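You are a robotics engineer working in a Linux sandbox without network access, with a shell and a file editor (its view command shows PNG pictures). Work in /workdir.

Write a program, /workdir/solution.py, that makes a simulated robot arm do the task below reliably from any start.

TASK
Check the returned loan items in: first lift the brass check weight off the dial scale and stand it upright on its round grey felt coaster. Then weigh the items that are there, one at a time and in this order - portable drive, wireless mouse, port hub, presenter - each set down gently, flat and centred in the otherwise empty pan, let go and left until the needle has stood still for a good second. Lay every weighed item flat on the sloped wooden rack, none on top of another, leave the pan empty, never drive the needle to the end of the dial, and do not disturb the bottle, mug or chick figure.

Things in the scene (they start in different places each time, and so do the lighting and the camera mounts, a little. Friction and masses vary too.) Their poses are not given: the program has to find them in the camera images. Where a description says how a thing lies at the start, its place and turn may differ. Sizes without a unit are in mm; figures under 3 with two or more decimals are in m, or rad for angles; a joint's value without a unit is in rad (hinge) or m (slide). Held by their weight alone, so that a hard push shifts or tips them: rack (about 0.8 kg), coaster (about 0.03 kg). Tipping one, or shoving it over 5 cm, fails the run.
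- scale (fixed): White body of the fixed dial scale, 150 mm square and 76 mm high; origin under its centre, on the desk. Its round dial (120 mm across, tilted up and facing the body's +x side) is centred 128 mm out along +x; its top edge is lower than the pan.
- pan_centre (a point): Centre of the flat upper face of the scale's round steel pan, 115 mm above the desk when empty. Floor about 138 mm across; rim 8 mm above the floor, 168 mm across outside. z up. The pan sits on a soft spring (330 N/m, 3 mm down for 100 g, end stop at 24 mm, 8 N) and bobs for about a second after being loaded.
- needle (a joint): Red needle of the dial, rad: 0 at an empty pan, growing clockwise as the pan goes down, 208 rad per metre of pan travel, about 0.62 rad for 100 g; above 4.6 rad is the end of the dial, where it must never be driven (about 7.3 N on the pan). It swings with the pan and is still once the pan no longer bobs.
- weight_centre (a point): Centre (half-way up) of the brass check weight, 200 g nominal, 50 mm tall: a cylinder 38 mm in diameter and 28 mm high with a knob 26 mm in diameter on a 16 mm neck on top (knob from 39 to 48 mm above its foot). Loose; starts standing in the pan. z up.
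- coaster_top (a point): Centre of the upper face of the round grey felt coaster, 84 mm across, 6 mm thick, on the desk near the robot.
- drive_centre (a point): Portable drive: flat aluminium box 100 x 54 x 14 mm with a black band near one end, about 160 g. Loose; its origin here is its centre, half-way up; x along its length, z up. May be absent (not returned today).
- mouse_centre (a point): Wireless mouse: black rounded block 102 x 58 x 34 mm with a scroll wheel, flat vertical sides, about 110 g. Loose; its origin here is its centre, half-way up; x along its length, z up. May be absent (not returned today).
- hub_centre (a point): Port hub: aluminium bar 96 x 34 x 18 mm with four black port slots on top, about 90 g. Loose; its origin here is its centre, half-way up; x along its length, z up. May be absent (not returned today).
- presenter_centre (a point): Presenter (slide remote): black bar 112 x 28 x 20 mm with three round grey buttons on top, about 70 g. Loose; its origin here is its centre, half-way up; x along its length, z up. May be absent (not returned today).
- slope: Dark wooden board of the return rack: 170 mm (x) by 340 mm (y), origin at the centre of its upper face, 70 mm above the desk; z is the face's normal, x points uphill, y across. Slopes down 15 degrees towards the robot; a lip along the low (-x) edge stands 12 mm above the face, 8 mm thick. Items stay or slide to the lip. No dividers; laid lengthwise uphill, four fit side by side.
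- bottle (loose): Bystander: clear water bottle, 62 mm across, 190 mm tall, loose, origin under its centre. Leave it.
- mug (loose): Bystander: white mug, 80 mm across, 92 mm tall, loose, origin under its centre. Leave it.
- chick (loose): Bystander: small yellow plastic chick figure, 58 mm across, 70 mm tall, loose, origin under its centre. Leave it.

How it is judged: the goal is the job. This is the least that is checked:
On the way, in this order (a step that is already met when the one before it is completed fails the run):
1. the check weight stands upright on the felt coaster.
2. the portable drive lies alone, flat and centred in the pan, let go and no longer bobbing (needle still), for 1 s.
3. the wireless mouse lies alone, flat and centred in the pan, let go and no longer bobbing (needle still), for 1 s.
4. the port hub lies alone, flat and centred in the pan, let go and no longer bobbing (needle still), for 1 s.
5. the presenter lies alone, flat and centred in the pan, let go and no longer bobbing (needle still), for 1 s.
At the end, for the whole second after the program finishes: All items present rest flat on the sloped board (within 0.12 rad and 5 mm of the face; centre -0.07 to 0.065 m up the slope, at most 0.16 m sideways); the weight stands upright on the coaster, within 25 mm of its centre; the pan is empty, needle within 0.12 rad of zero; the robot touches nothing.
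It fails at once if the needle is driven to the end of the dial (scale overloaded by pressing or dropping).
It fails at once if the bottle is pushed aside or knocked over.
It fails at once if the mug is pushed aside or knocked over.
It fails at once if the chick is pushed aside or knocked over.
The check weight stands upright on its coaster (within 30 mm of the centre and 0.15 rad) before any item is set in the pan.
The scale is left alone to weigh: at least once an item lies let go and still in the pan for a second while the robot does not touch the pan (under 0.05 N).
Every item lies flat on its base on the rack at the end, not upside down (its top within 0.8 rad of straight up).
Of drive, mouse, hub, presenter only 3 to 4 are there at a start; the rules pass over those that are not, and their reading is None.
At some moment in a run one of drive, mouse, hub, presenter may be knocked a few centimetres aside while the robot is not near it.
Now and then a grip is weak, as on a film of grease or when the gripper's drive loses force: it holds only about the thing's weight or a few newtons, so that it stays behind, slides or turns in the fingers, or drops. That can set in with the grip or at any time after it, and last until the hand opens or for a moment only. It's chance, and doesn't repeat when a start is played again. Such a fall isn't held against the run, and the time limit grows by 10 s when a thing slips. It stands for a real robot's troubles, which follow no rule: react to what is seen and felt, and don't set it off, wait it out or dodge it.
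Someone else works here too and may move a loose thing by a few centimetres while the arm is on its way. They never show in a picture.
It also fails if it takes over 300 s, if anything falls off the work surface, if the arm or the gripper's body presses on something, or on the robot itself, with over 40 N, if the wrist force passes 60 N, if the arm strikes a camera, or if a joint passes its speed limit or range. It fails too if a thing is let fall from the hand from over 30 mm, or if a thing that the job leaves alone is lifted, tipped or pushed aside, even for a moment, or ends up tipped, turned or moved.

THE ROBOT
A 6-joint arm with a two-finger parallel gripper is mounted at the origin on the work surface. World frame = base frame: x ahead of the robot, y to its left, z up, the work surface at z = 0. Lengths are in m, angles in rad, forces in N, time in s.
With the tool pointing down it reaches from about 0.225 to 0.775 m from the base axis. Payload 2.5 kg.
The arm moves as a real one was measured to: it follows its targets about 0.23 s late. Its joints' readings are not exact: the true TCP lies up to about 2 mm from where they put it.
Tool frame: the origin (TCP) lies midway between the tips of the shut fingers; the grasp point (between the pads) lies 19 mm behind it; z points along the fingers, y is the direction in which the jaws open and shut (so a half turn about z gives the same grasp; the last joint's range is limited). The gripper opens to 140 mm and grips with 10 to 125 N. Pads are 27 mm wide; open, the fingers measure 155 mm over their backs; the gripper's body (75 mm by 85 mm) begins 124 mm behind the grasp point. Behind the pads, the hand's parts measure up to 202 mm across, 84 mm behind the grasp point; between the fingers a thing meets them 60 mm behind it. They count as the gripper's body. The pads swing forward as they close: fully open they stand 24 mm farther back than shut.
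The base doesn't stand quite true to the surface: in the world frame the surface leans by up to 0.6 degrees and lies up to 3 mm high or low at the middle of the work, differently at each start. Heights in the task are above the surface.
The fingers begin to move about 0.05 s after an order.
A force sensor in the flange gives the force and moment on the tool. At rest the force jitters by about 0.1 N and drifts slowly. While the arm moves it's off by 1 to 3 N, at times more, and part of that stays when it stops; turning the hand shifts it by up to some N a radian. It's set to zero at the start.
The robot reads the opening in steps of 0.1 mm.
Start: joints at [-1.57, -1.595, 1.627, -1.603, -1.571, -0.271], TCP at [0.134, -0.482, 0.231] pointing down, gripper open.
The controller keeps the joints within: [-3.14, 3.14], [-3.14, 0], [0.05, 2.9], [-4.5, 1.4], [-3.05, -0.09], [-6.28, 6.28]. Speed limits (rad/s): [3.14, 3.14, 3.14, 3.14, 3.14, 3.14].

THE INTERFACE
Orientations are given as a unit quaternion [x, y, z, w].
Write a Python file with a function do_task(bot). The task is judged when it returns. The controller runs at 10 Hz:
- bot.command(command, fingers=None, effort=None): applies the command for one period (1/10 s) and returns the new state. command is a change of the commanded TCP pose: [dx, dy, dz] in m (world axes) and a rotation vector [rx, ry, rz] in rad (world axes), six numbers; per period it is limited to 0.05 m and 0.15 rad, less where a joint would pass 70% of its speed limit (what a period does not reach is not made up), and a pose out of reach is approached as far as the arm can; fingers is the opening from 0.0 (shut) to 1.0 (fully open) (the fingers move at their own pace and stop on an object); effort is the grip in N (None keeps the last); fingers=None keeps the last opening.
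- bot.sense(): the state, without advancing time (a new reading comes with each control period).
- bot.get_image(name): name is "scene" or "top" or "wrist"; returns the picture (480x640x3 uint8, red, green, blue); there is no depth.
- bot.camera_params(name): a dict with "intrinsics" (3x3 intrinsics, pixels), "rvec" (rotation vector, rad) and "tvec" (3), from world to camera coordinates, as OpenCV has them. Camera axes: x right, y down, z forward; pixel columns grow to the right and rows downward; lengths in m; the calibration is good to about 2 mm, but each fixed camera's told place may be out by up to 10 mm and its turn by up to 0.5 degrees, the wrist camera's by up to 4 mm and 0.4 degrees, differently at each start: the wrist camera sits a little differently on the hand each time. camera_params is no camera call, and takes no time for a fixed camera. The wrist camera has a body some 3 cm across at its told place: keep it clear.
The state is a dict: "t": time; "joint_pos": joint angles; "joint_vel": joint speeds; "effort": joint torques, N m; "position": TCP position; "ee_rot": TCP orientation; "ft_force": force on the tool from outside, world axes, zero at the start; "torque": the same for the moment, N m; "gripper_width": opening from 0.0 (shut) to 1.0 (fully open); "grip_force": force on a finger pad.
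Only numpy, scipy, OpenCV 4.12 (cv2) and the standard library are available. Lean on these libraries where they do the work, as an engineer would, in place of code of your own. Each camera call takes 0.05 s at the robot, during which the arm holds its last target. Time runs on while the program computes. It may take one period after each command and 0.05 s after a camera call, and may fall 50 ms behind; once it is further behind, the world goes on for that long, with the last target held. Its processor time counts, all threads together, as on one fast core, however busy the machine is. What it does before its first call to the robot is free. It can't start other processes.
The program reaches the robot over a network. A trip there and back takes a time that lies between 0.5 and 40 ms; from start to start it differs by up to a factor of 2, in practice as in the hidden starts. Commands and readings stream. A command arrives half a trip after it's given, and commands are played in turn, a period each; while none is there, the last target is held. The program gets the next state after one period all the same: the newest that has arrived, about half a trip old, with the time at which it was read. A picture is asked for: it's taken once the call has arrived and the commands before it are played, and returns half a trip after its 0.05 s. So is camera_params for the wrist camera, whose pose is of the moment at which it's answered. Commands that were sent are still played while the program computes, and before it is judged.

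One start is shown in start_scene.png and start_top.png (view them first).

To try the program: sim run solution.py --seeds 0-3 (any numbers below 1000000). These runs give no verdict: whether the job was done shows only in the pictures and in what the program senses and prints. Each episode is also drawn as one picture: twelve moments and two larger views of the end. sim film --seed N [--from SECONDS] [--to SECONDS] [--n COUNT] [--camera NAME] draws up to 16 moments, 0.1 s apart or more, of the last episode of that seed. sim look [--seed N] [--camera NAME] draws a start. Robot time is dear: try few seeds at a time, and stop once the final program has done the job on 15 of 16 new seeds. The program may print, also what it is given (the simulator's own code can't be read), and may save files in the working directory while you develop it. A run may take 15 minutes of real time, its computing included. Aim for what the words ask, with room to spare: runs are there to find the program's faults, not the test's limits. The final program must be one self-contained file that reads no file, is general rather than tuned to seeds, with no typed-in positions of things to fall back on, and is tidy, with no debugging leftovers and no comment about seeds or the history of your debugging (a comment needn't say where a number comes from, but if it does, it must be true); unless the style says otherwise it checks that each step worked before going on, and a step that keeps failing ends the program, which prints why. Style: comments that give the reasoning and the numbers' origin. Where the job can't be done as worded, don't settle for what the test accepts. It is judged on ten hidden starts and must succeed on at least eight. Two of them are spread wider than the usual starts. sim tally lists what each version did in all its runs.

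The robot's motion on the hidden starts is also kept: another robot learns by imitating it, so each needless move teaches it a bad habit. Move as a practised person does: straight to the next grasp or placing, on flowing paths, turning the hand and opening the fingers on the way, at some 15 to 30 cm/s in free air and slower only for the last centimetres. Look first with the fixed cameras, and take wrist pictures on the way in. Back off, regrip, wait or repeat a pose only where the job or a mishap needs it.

View /workdir/start_scene.png

View /workdir/start_top.png

```bash
cd /workdir; ls -la; sim --help; sim run --help; sim look --help; sim film --help; nproc; python3 -V; python3 -c "import cv2,scipy,numpy;print(cv2.__version__,scipy.__version__,numpy.__version__)"
```

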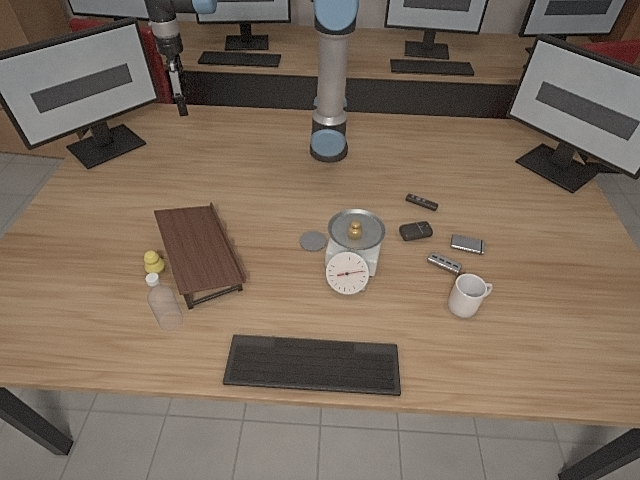

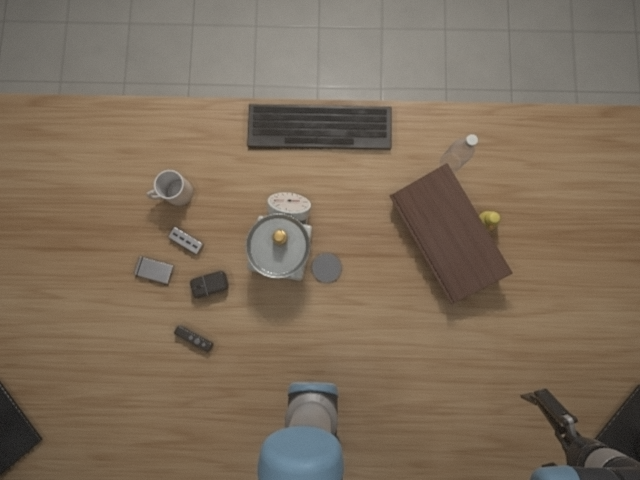

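```text
total 792
drwxr-xr-x  3 agent agent   4096 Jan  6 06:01 .
drwxr-xr-x 23 root  root    4096 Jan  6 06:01 ..
drwxr-xr-x  2 agent agent   4096 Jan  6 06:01 pics
-rw-r--r--  1 agent agent 447920 Jan  1  1970 start_scene.png
-rw-r--r--  1 agent agent 347371 Jan  1  1970 start_top.png
usage: sim [-h] {run,look,film,tally} ...

positional arguments:
  {run,look,film,tally}

options:
  -h, --help            show this help message and exit
usage: sim run [-h] [--seeds SEEDS] [--film] program

positional arguments:
  program

options:
  -h, --help     show this help message and exit
  --seeds SEEDS
  --film
usage: sim look [-h] [--seed SEED] [--camera CAMERA]

options:
  -h, --help       show this help message and exit
  --seed SEED
  --camera CAMERA
usage: sim film [-h] [--seed SEED] [--from START] [--to STOP] [--n N]
                [--camera CAMERA]

options:
  -h, --help       show this help message and exit
  --seed SEED
  --from START
  --to STOP
  --n N
  --camera CAMERA
4
Python 3.13.15
4.12.0 1.16.1 2.3.5
```

```bash
cd /workdir; mkdir -p data; cat > grab.py <<'E'
import numpy as np, cv2, pickle, time, os
def do_task(bot):
    s=bot.sense()
    d={'s':s}
    for n in ('top','scene','wrist'):
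        d[n]=bot.get_image(n); d[n+'_p']=bot.camera_params(n)
    k=len([f for f in os.listdir('/workdir/data') if f.startswith('start')])
    pickle.dump(d,open('/workdir/data/start%03d_%d.pkl'%(k,int(d['top'].sum()%10000)),'wb'))
    print(k,{k:v for k,v in d.items() if k not in ('top','scene','wrist')})
E
time sim run grab.py --seeds 0-1; ls data pics; sim look --seed 2 --camera top
```

```text
seed 0: ran (1.5 s)
  peaks (forces smoothed over 0.04 s; joint_speed as a share of its limit): {'wrist_N': 0.03, 'joint_speed': 0.0}
  printed:
    1 {'s': {'t': 0.0, 'joint_pos': array([-1.570308, -1.5945  ,  1.627224, -1.6035  , -1.5708  , -0.271332]), 'joint_vel': array([ 5.22447087e-04, -5.65633778e-04, -1.30634512e-03, -7.37333379e-04,
           -1.13680133e-03, -3.47068996e-05]), 'effort': array([-3.79602338e-02, -2.22410417e+01, -2.37044678e+01, -2.70057845e+00,
           -1.61697535e-02,  2.20268535e-02]), 'position': array([ 0.13423395, -0.48164453,  0.23118706]), 'ee_rot': array([ 7.96393550e-01, -6.04778731e-01, -7.61267428e-06, -6.97960937e-06]), 'ft_force': array([0., 0., 0.]), 'torque': array([-3.79422316e-05, -5.33859320e-04,  3.22937055e-04]), 'grip_force': 0.0, 'gripper_width': 1.0000857142857142}, 'top_p': {'intrinsics': array([[436.40737503,   0.        , 320.22067639],
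           [  0.        , 436.40737503, 237.9951121 ],
           [  0.        ,   0.        ,   1.        ]]), 'rvec': array([ 2.12523405, -2.14762455,  0.16806008]), 'tvec': array([-0.02628297,  0.58586293,  1.15815579])}, 'scene_p': {'intrinsics': array([[413.80091289,   0.        , 319.67195251],
           [  0.        , 413.80091289, 236.77082421],
           [  0.        ,   0.        ,   1.        ]]), 'rvec': array([ 1.73445892,  1.84498869, -0.70341432]), 'tvec': array([ 0.04464477, -0.33729458,  1.65753165])}, 'wrist_p': {'intrinsics': array([[439.01792943,   0.        , 317.724679  ],
           [  0.        , 439.01792943, 236.95048646],
           [  0.        ,   0.        ,   1.        ]]), 'rvec': array([-0.42042879,  3.06529219,  0.33904043]), 'tvec': array([-0.02478848,  0.45885567,  0.56937752])}}
seed 1: ran (1.49 s)
  peaks (forces smoothed over 0.04 s; joint_speed as a share of its limit): {'wrist_N': 0.05, 'joint_speed': 0.0}
  printed:
    0 {'s': {'t': 0.0, 'joint_pos': array([-1.570296, -1.594488,  1.6272  , -1.603512, -1.5708  , -0.271296]), 'joint_vel': array([-0.00014217,  0.00037112, -0.00118516, -0.00051691,  0.00149779,
            0.00123187]), 'effort': array([  0.25833618, -22.57478847, -23.66092414,  -2.68073078,
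             0.06025274,   0.051305  ]), 'position': array([ 0.13423974, -0.48165642,  0.23119428]), 'ee_rot': array([ 7.96386292e-01, -6.04788288e-01, -3.50601798e-07,  2.57357655e-06]), 'ft_force': array([0., 0., 0.]), 'torque': array([0.00618773, 0.00412492, 0.00233161]), 'grip_force': 0.0, 'gripper_width': 1.0000857142857142}, 'top_p': {'intrinsics': array([[436.40737503,   0.        , 320.22067639],
           [  0.        , 436.40737503, 237.9951121 ],
           [  0.        ,   0.        ,   1.        ]]), 'rvec': array([ 2.11362901, -2.1570013 ,  0.16764129]), 'tvec': array([-5.02211565e-04,  5.77281919e-01,  1.17602458e+00])}, 'scene_p': {'intrinsics': array([[413.80091289,   0.        , 319.67195251],
           [  0.        , 413.80091289, 236.77082421],
           [  0.        ,   0.        ,   1.        ]]), 'rvec': array([ 1.75012677,  1.7957125 , -0.71426213]), 'tvec': array([ 0.01877949, -0.34390066,  1.63628944])}, 'wrist_p': {'intrinsics': array([[439.01792943,   0.        , 317.724679  ],
           [  0.        , 439.01792943, 236.95048646],
           [  0.        ,   0.        ,   1.        ]]), 'rvec': array([-0.4204286 ,  3.0652921 ,  0.33904042]), 'tvec': array([-0.02478992,  0.4588563 ,  0.56937431])}}
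2 run
data:
start000_4754.pkl
start001_2439.pkl

pics:
picture: /workdir/pics/look_1.png

real	0m9.436s
user	0m0.027s
sys	0m0.008s
```

```bash
cd /workdir; rm data/*; cat > grab.py <<'E'
import numpy as np, cv2, pickle, time, os
def do_task(bot):
    s=bot.sense()
    d={'s':s}
    for n in ('top','scene','wrist'):
        d[n]=bot.get_image(n); d[n+'_p']=bot.camera_params(n)
    k='%d'%(int(abs(d['top_p']['tvec']).sum()*1e7))
    pickle.dump(d,open('/workdir/data/h%s.pkl'%k,'wb'))
    print('KEY',k)
E
sim run grab.py --seeds 0-19 > g.log; python3 - <<'E'
import re,os
t=open('g.log').read()
for s,k in re.findall(r'seed (\d+):.*?KEY (\d+)',t,re.S): os.rename(f'data/h{k}.pkl',f'data/s{s}.pkl')
import pickle,cv2,numpy as np
D=[pickle.load(open(f'data/s{i}.pkl','rb')) for i in range(20)]
for n in ('top','scene'):
  for j in range(2):
    ims=[d[n][60:420,40:600,::-1] for d in D[j*9:j*9+9]]
    cv2.imwrite(f'pics/m_{n}{j}.png',np.vstack([np.hstack(ims[i*3:i*3+3]) for i in range(3)]))
cv2.imwrite('pics/w.png',D[0]['wrist'][...,::-1])
E
tail -3 g.log; ls data
```

View /workdir/pics/m_top0.png

View /workdir/pics/m_top1.png

View /workdir/pics/m_scene0.png

View /workdir/pics/w.png

```text
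  printed:
    KEY 17934707
20 run
s0.pkl
s1.pkl
s10.pkl
s11.pkl
s12.pkl
s13.pkl
s14.pkl
s15.pkl
s16.pkl
s17.pkl
s18.pkl
s19.pkl
s2.pkl
s3.pkl
s4.pkl
s5.pkl
s6.pkl
s7.pkl
s8.pkl
s9.pkl
```

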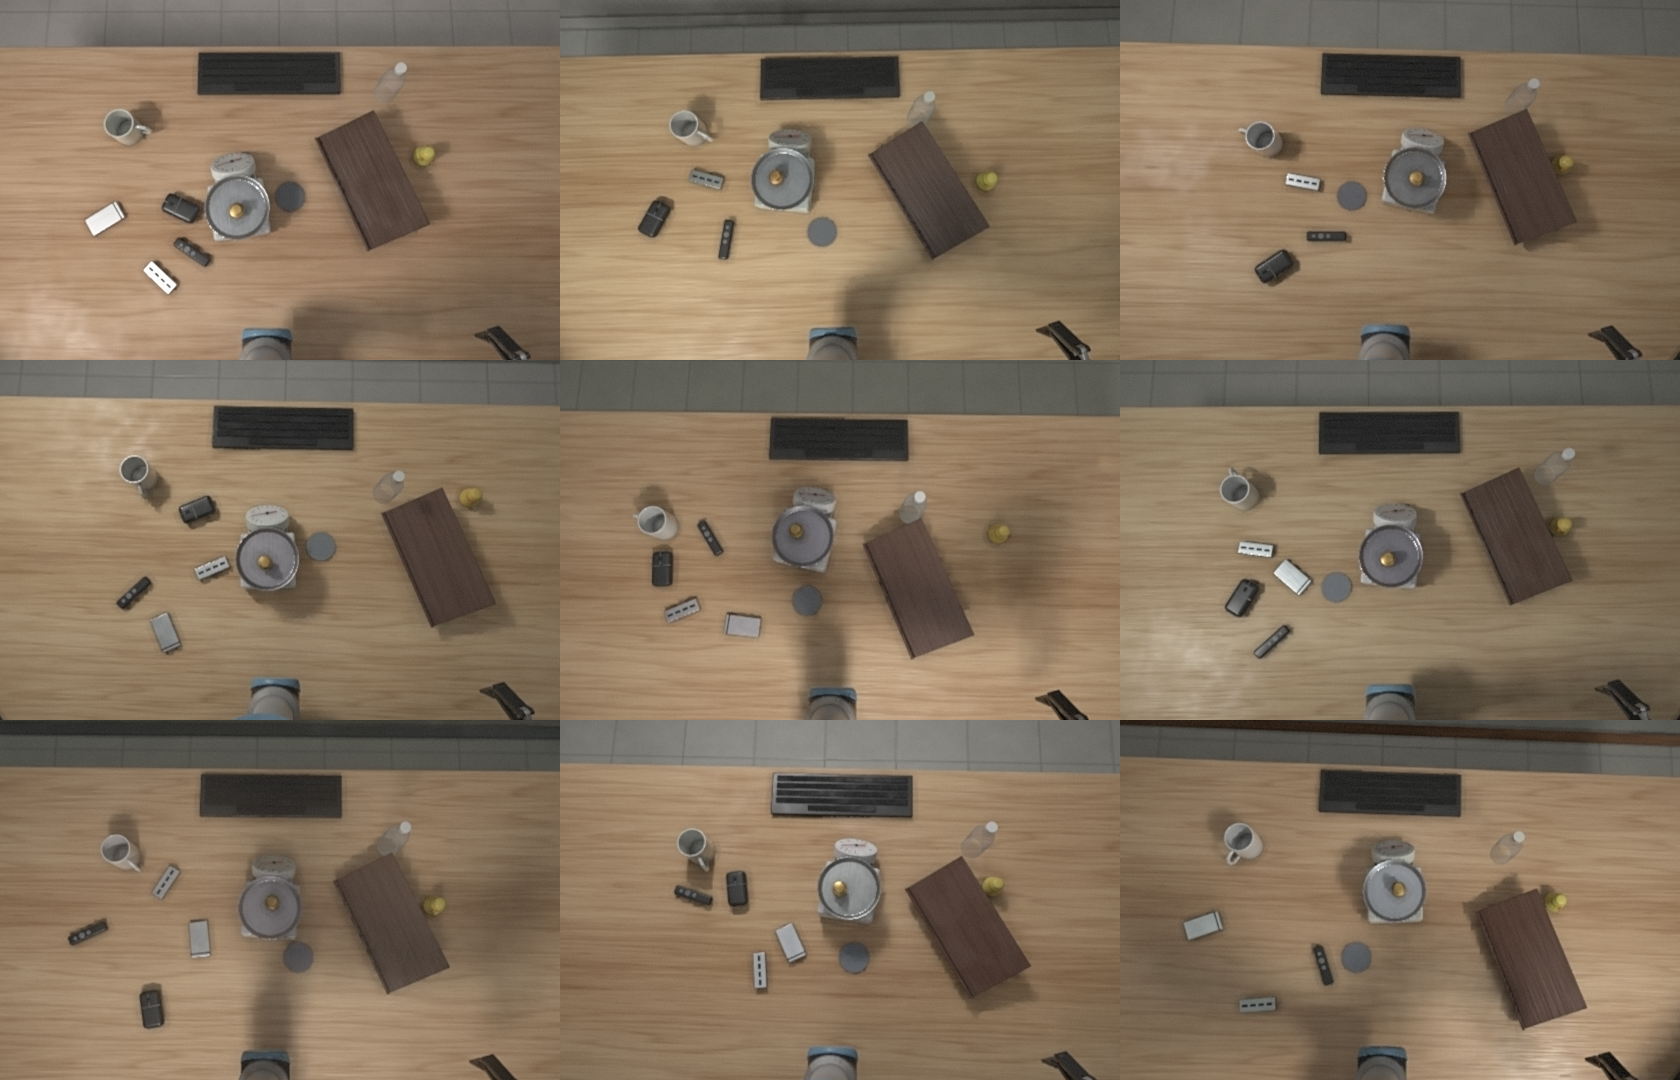

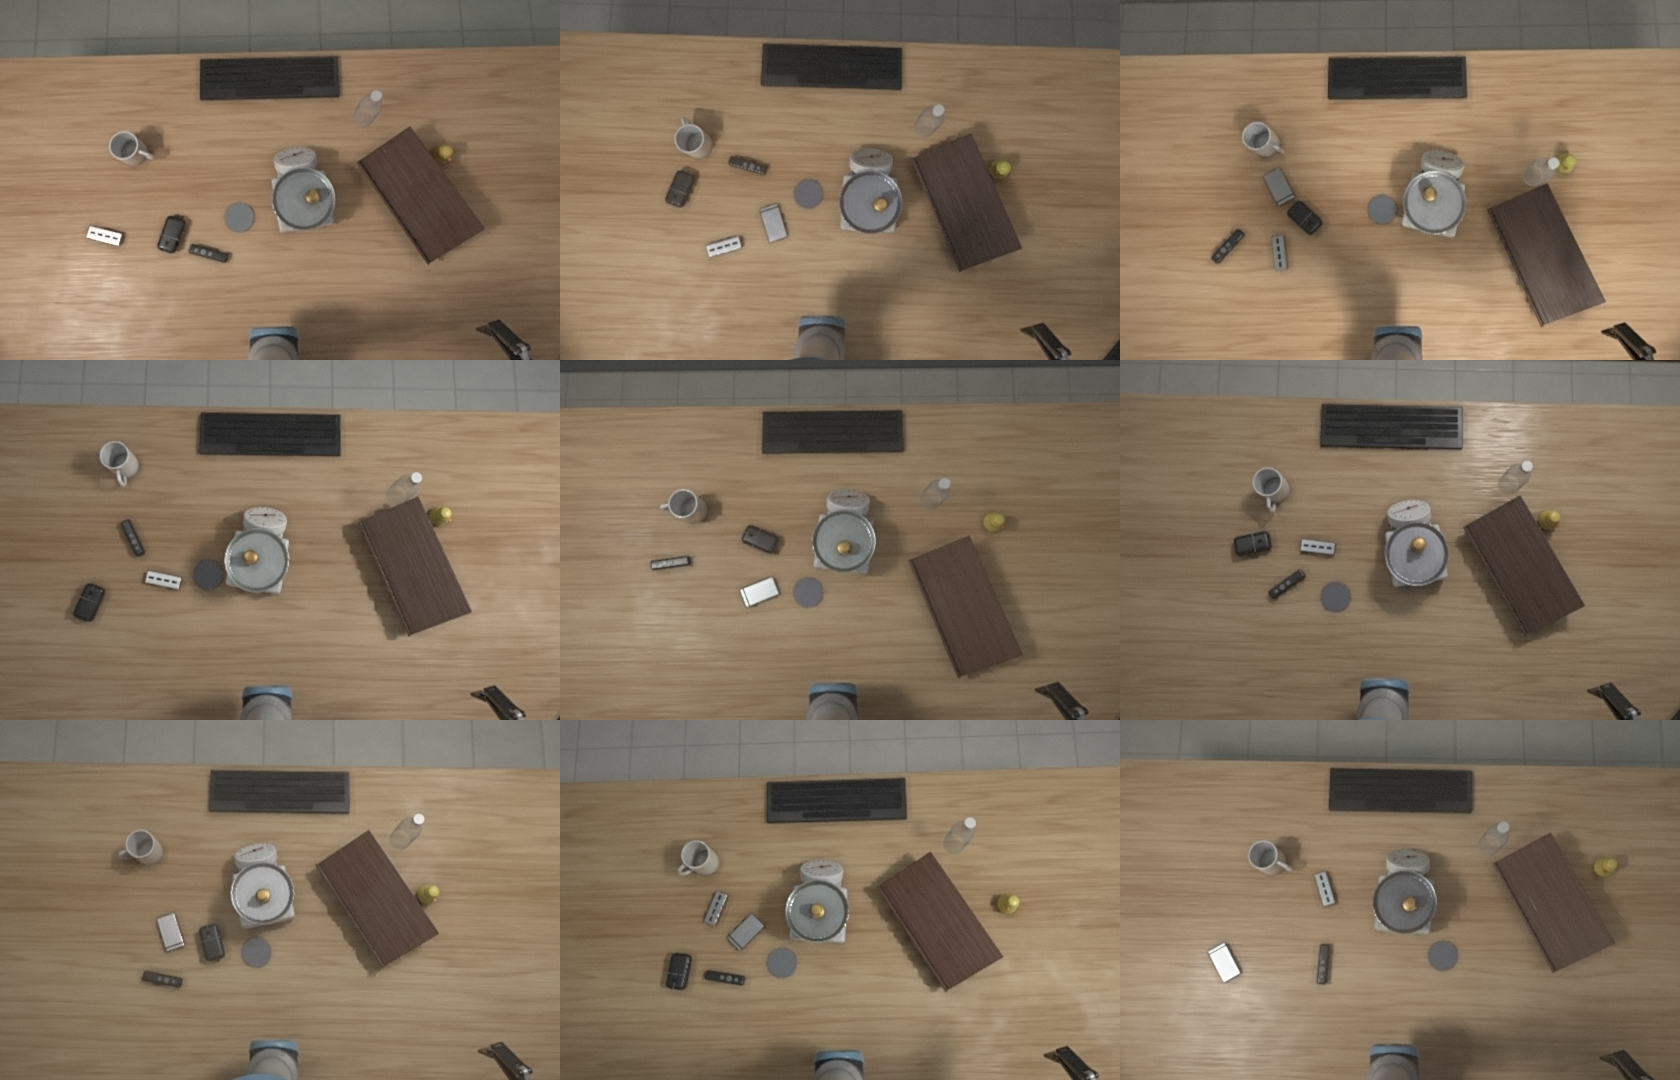

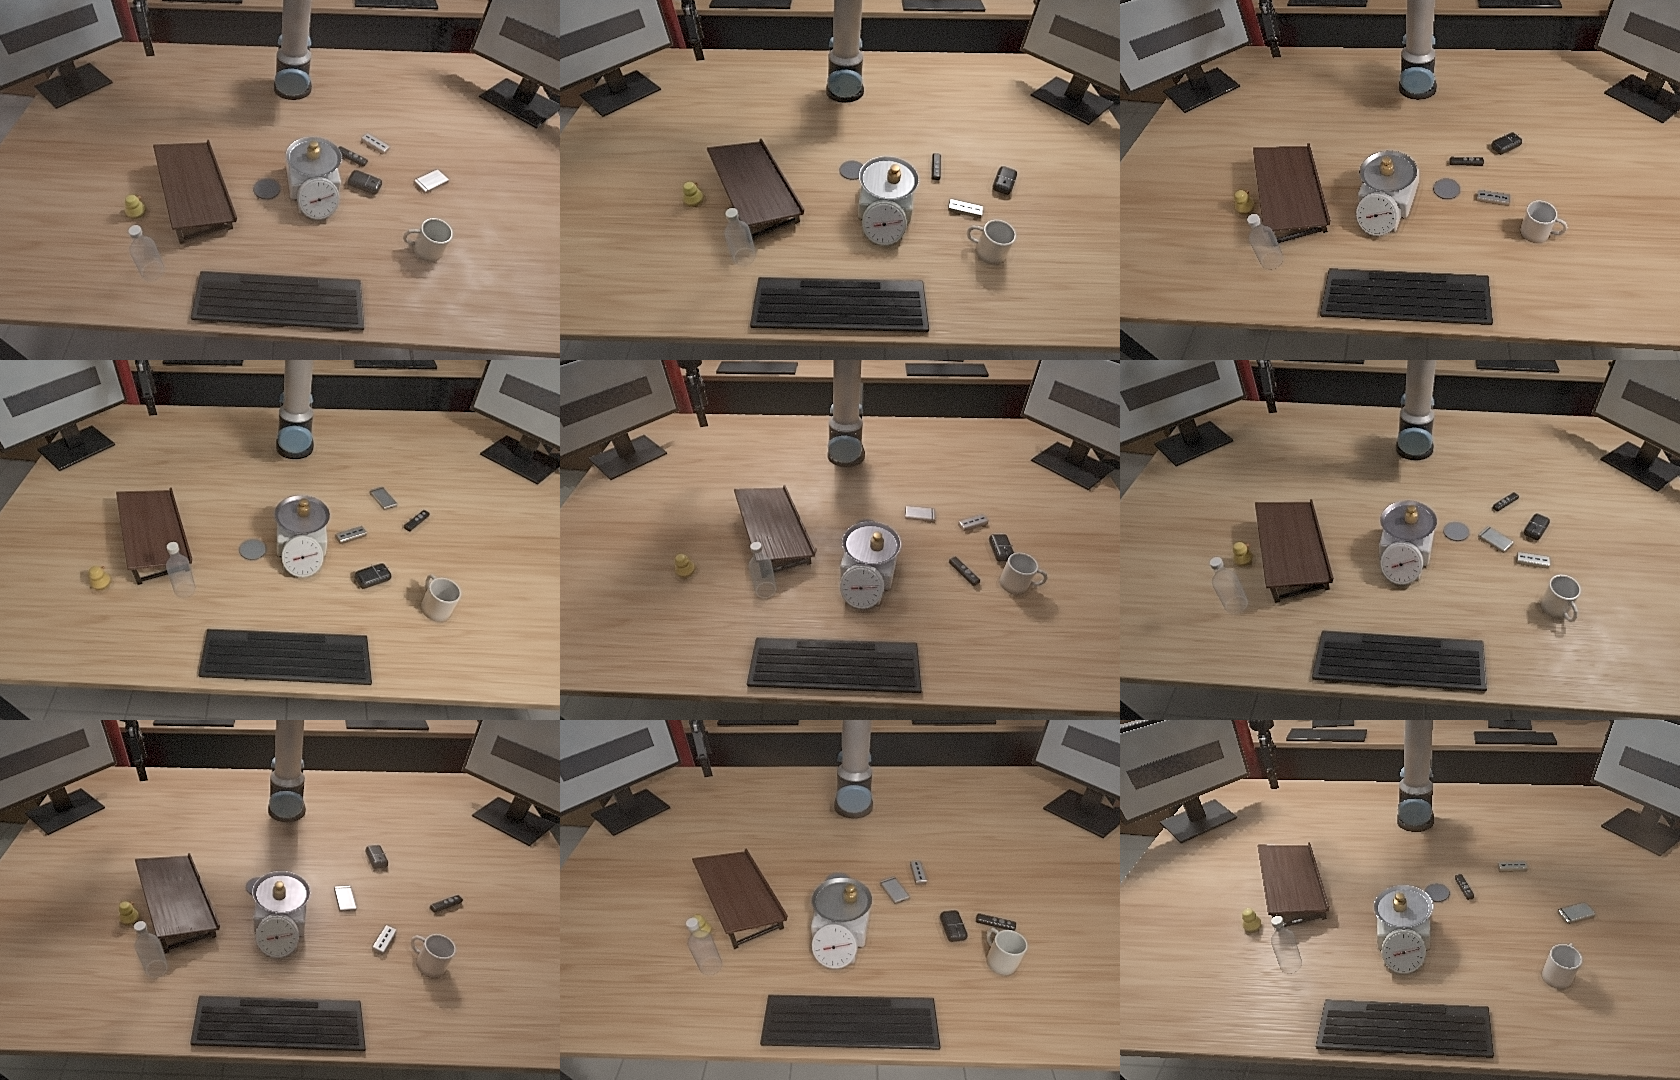

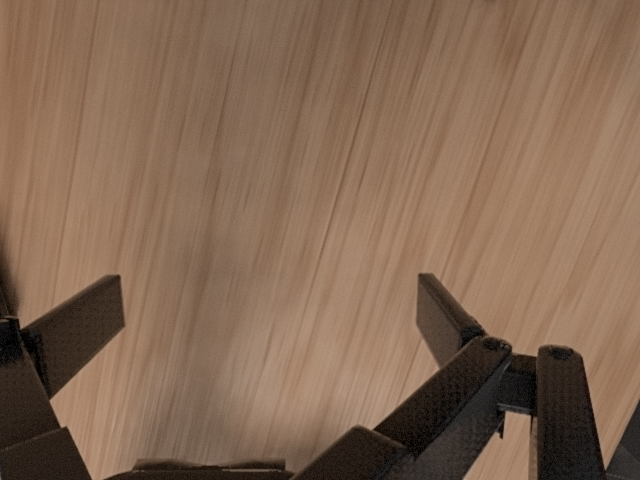

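```bash
cd /workdir; cat > common.py <<'E'
import pickle,cv2,numpy as np
from scipy.spatial.transform import Rotation as Rot
np.set_printoptions(precision=4,suppress=True,linewidth=160)
def load(i): return pickle.load(open(f'/workdir/data/s{i}.pkl','rb'))
def pose(p):
    R=cv2.Rodrigues(np.array(p['rvec']))[0]; return R.T,-R.T@p['tvec']
def ortho(img,p,z=0,res=.001,x=(0.1,0.9),y=(-.65,.65)):
    xs=np.arange(x[1],x[0],-res); ys=np.arange(y[1],y[0],-res)
    X,Y=np.meshgrid(xs,ys,indexing='ij'); P=np.stack([X,Y,0*X+z],-1)
    R,c=pose(p); q=(P-c)@R@p['intrinsics'].T
    return cv2.remap(img,(q[...,0]/q[...,2]).astype('f4'),(q[...,1]/q[...,2]).astype('f4'),cv2.INTER_CUBIC)
E
python3 - <<'E'
from common import *
for i in range(3):
  d=load(i)
  for n in ('top','scene'): print(n,pose(d[n+'_p'])[1],pose(d[n+'_p'])[0][:,2])
  R,c=pose(d['wrist_p']); T=Rot.from_quat(d['s']['ee_rot']).as_matrix()
  print(T.T@(c-d['s']['position'])); print(T.T@R); print(T)
ims=[np.vstack([ortho(load(i)[n],load(i)[n+'_p'],res=.0013) for n in('top','scene')]) for i in (0,11)]
cv2.imwrite('pics/o.png',np.hstack(ims)[...,::-1])
E
```

View /workdir/pics/o.png

```text
top [ 0.3933 -0.0353  1.2367] [ 0.1595  0.0024 -0.9872]
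scene [1.3699 0.0181 0.9931] [-0.6753 -0.0274 -0.737 ]
[ 0.0722  0.0247 -0.2242]
[[ 0.0007 -0.9759 -0.2184]
 [ 1.      0.0009 -0.0006]
 [ 0.0008 -0.2184  0.9759]]
[[ 0.2685 -0.9633 -0.    ]
 [-0.9633 -0.2685  0.    ]
 [-0.     -0.     -1.    ]]
top [ 0.381  -0.0156  1.2534] [ 0.1604  0.0028 -0.987 ]
scene [1.3821 0.0039 0.9412] [-0.6929 -0.0092 -0.721 ]
[ 0.0722  0.0247 -0.2242]
[[ 0.0007 -0.9759 -0.2184]
 [ 1.      0.0009 -0.0006]
 [ 0.0008 -0.2184  0.9759]]
[[ 0.2685 -0.9633 -0.    ]
 [-0.9633 -0.2685 -0.    ]
 [ 0.      0.     -1.    ]]
top [ 0.3833 -0.01    1.2609] [ 0.1674 -0.0169 -0.9857]
scene [1.386  0.0262 0.9733] [-0.6766 -0.0439 -0.735 ]
[ 0.0722  0.0247 -0.2242]
[[ 0.0007 -0.9759 -0.2184]
 [ 1.      0.0009 -0.0006]
 [ 0.0008 -0.2184  0.9759]]
[[ 0.2685 -0.9633 -0.    ]
 [-0.9633 -0.2685  0.    ]
 [-0.      0.     -1.    ]]
```

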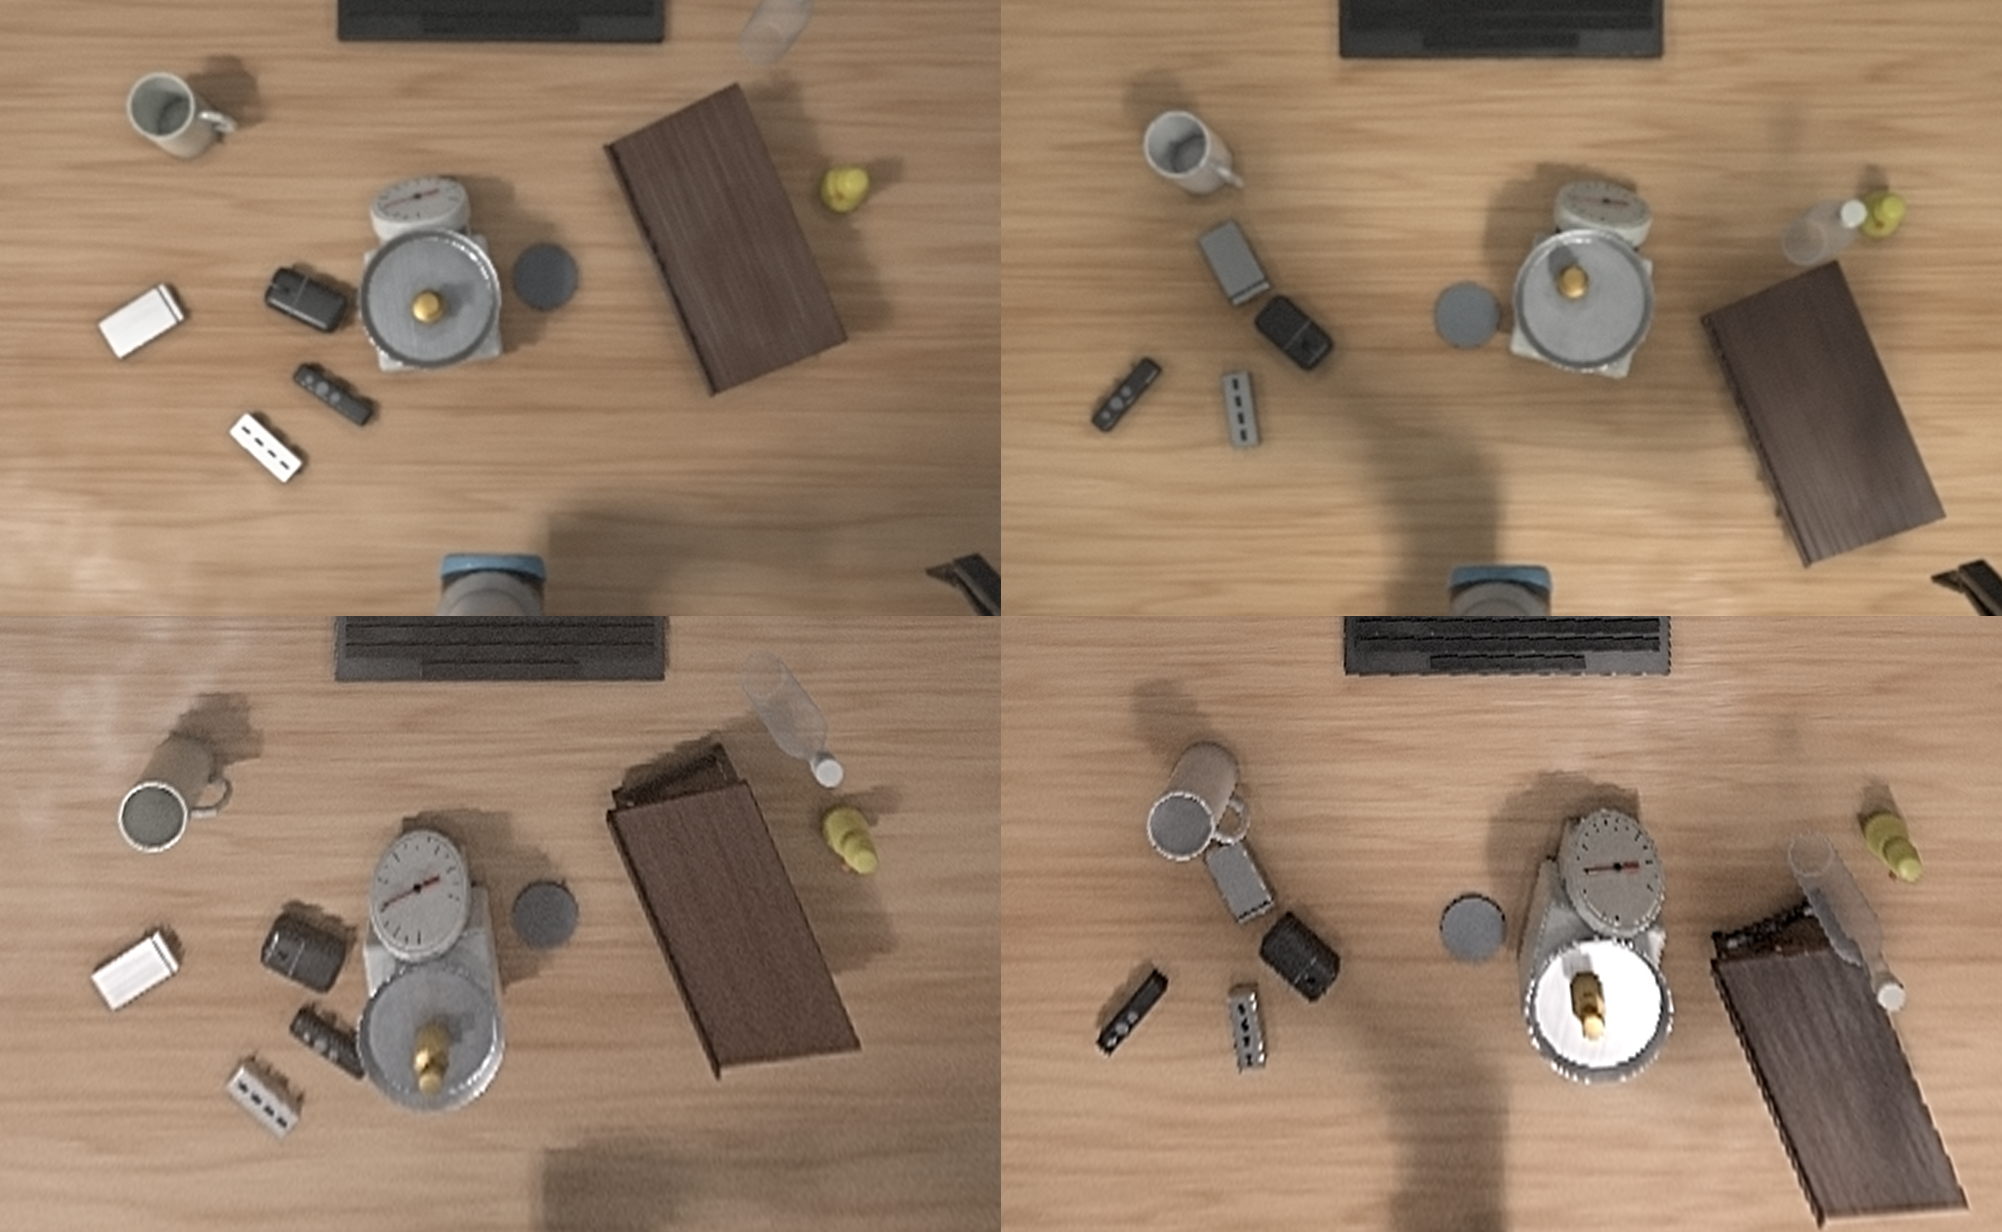

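```bash
cd /workdir; python3 - <<'E'
from common import *
rows=[]
for i in (0,9,13,12,8,17):
  d=load(i); r=[]
  for n in('top','scene'):
    o=ortho(d[n],d[n+'_p'],res=.0025,x=(.15,.85),y=(-.6,.6)).astype('f4')
    c=(o[...,0]-o[...,2])/(o[...,0]+o[...,2]+20)
    m=np.median(c); print(i,n,m,np.median(o,axis=(0,1)))
    r+=[o,np.dstack([np.clip(c/m*170+30,0,255)]*3)]
  rows.append(np.hstack(r))
cv2.imwrite('pics/o.png',np.vstack(rows)[...,::-1].astype('u1'))
ims=[cv2.resize(load(i)['wrist'][240:380,60:500],None,fx=2,fy=2) for i in range(8)]
cv2.imwrite('pics/w.png',np.vstack([np.hstack(ims[i:i+2]) for i in (0,2,4,6)])[...,::-1])
E
```

View /workdir/pics/o.png

View /workdir/pics/w.png

```text
0 top 0.19003116 [156. 129. 103.]
0 scene 0.16320474 [154. 129. 109.]
9 top 0.19607843 [156. 127. 101.]
9 scene 0.1734104 [184. 153. 128.]
13 top 0.17602997 [137. 117.  93.]
13 scene 0.17197452 [160. 137. 111.]
12 top 0.17557251 [140. 119.  95.]
12 scene 0.17192982 [156. 132. 108.]
8 top 0.1814346 [136. 115.  92.]
8 scene 0.16034986 [157. 133. 111.]
17 top 0.1659919 [143. 122.  98.]
17 scene 0.16312057 [159. 136. 112.]
```

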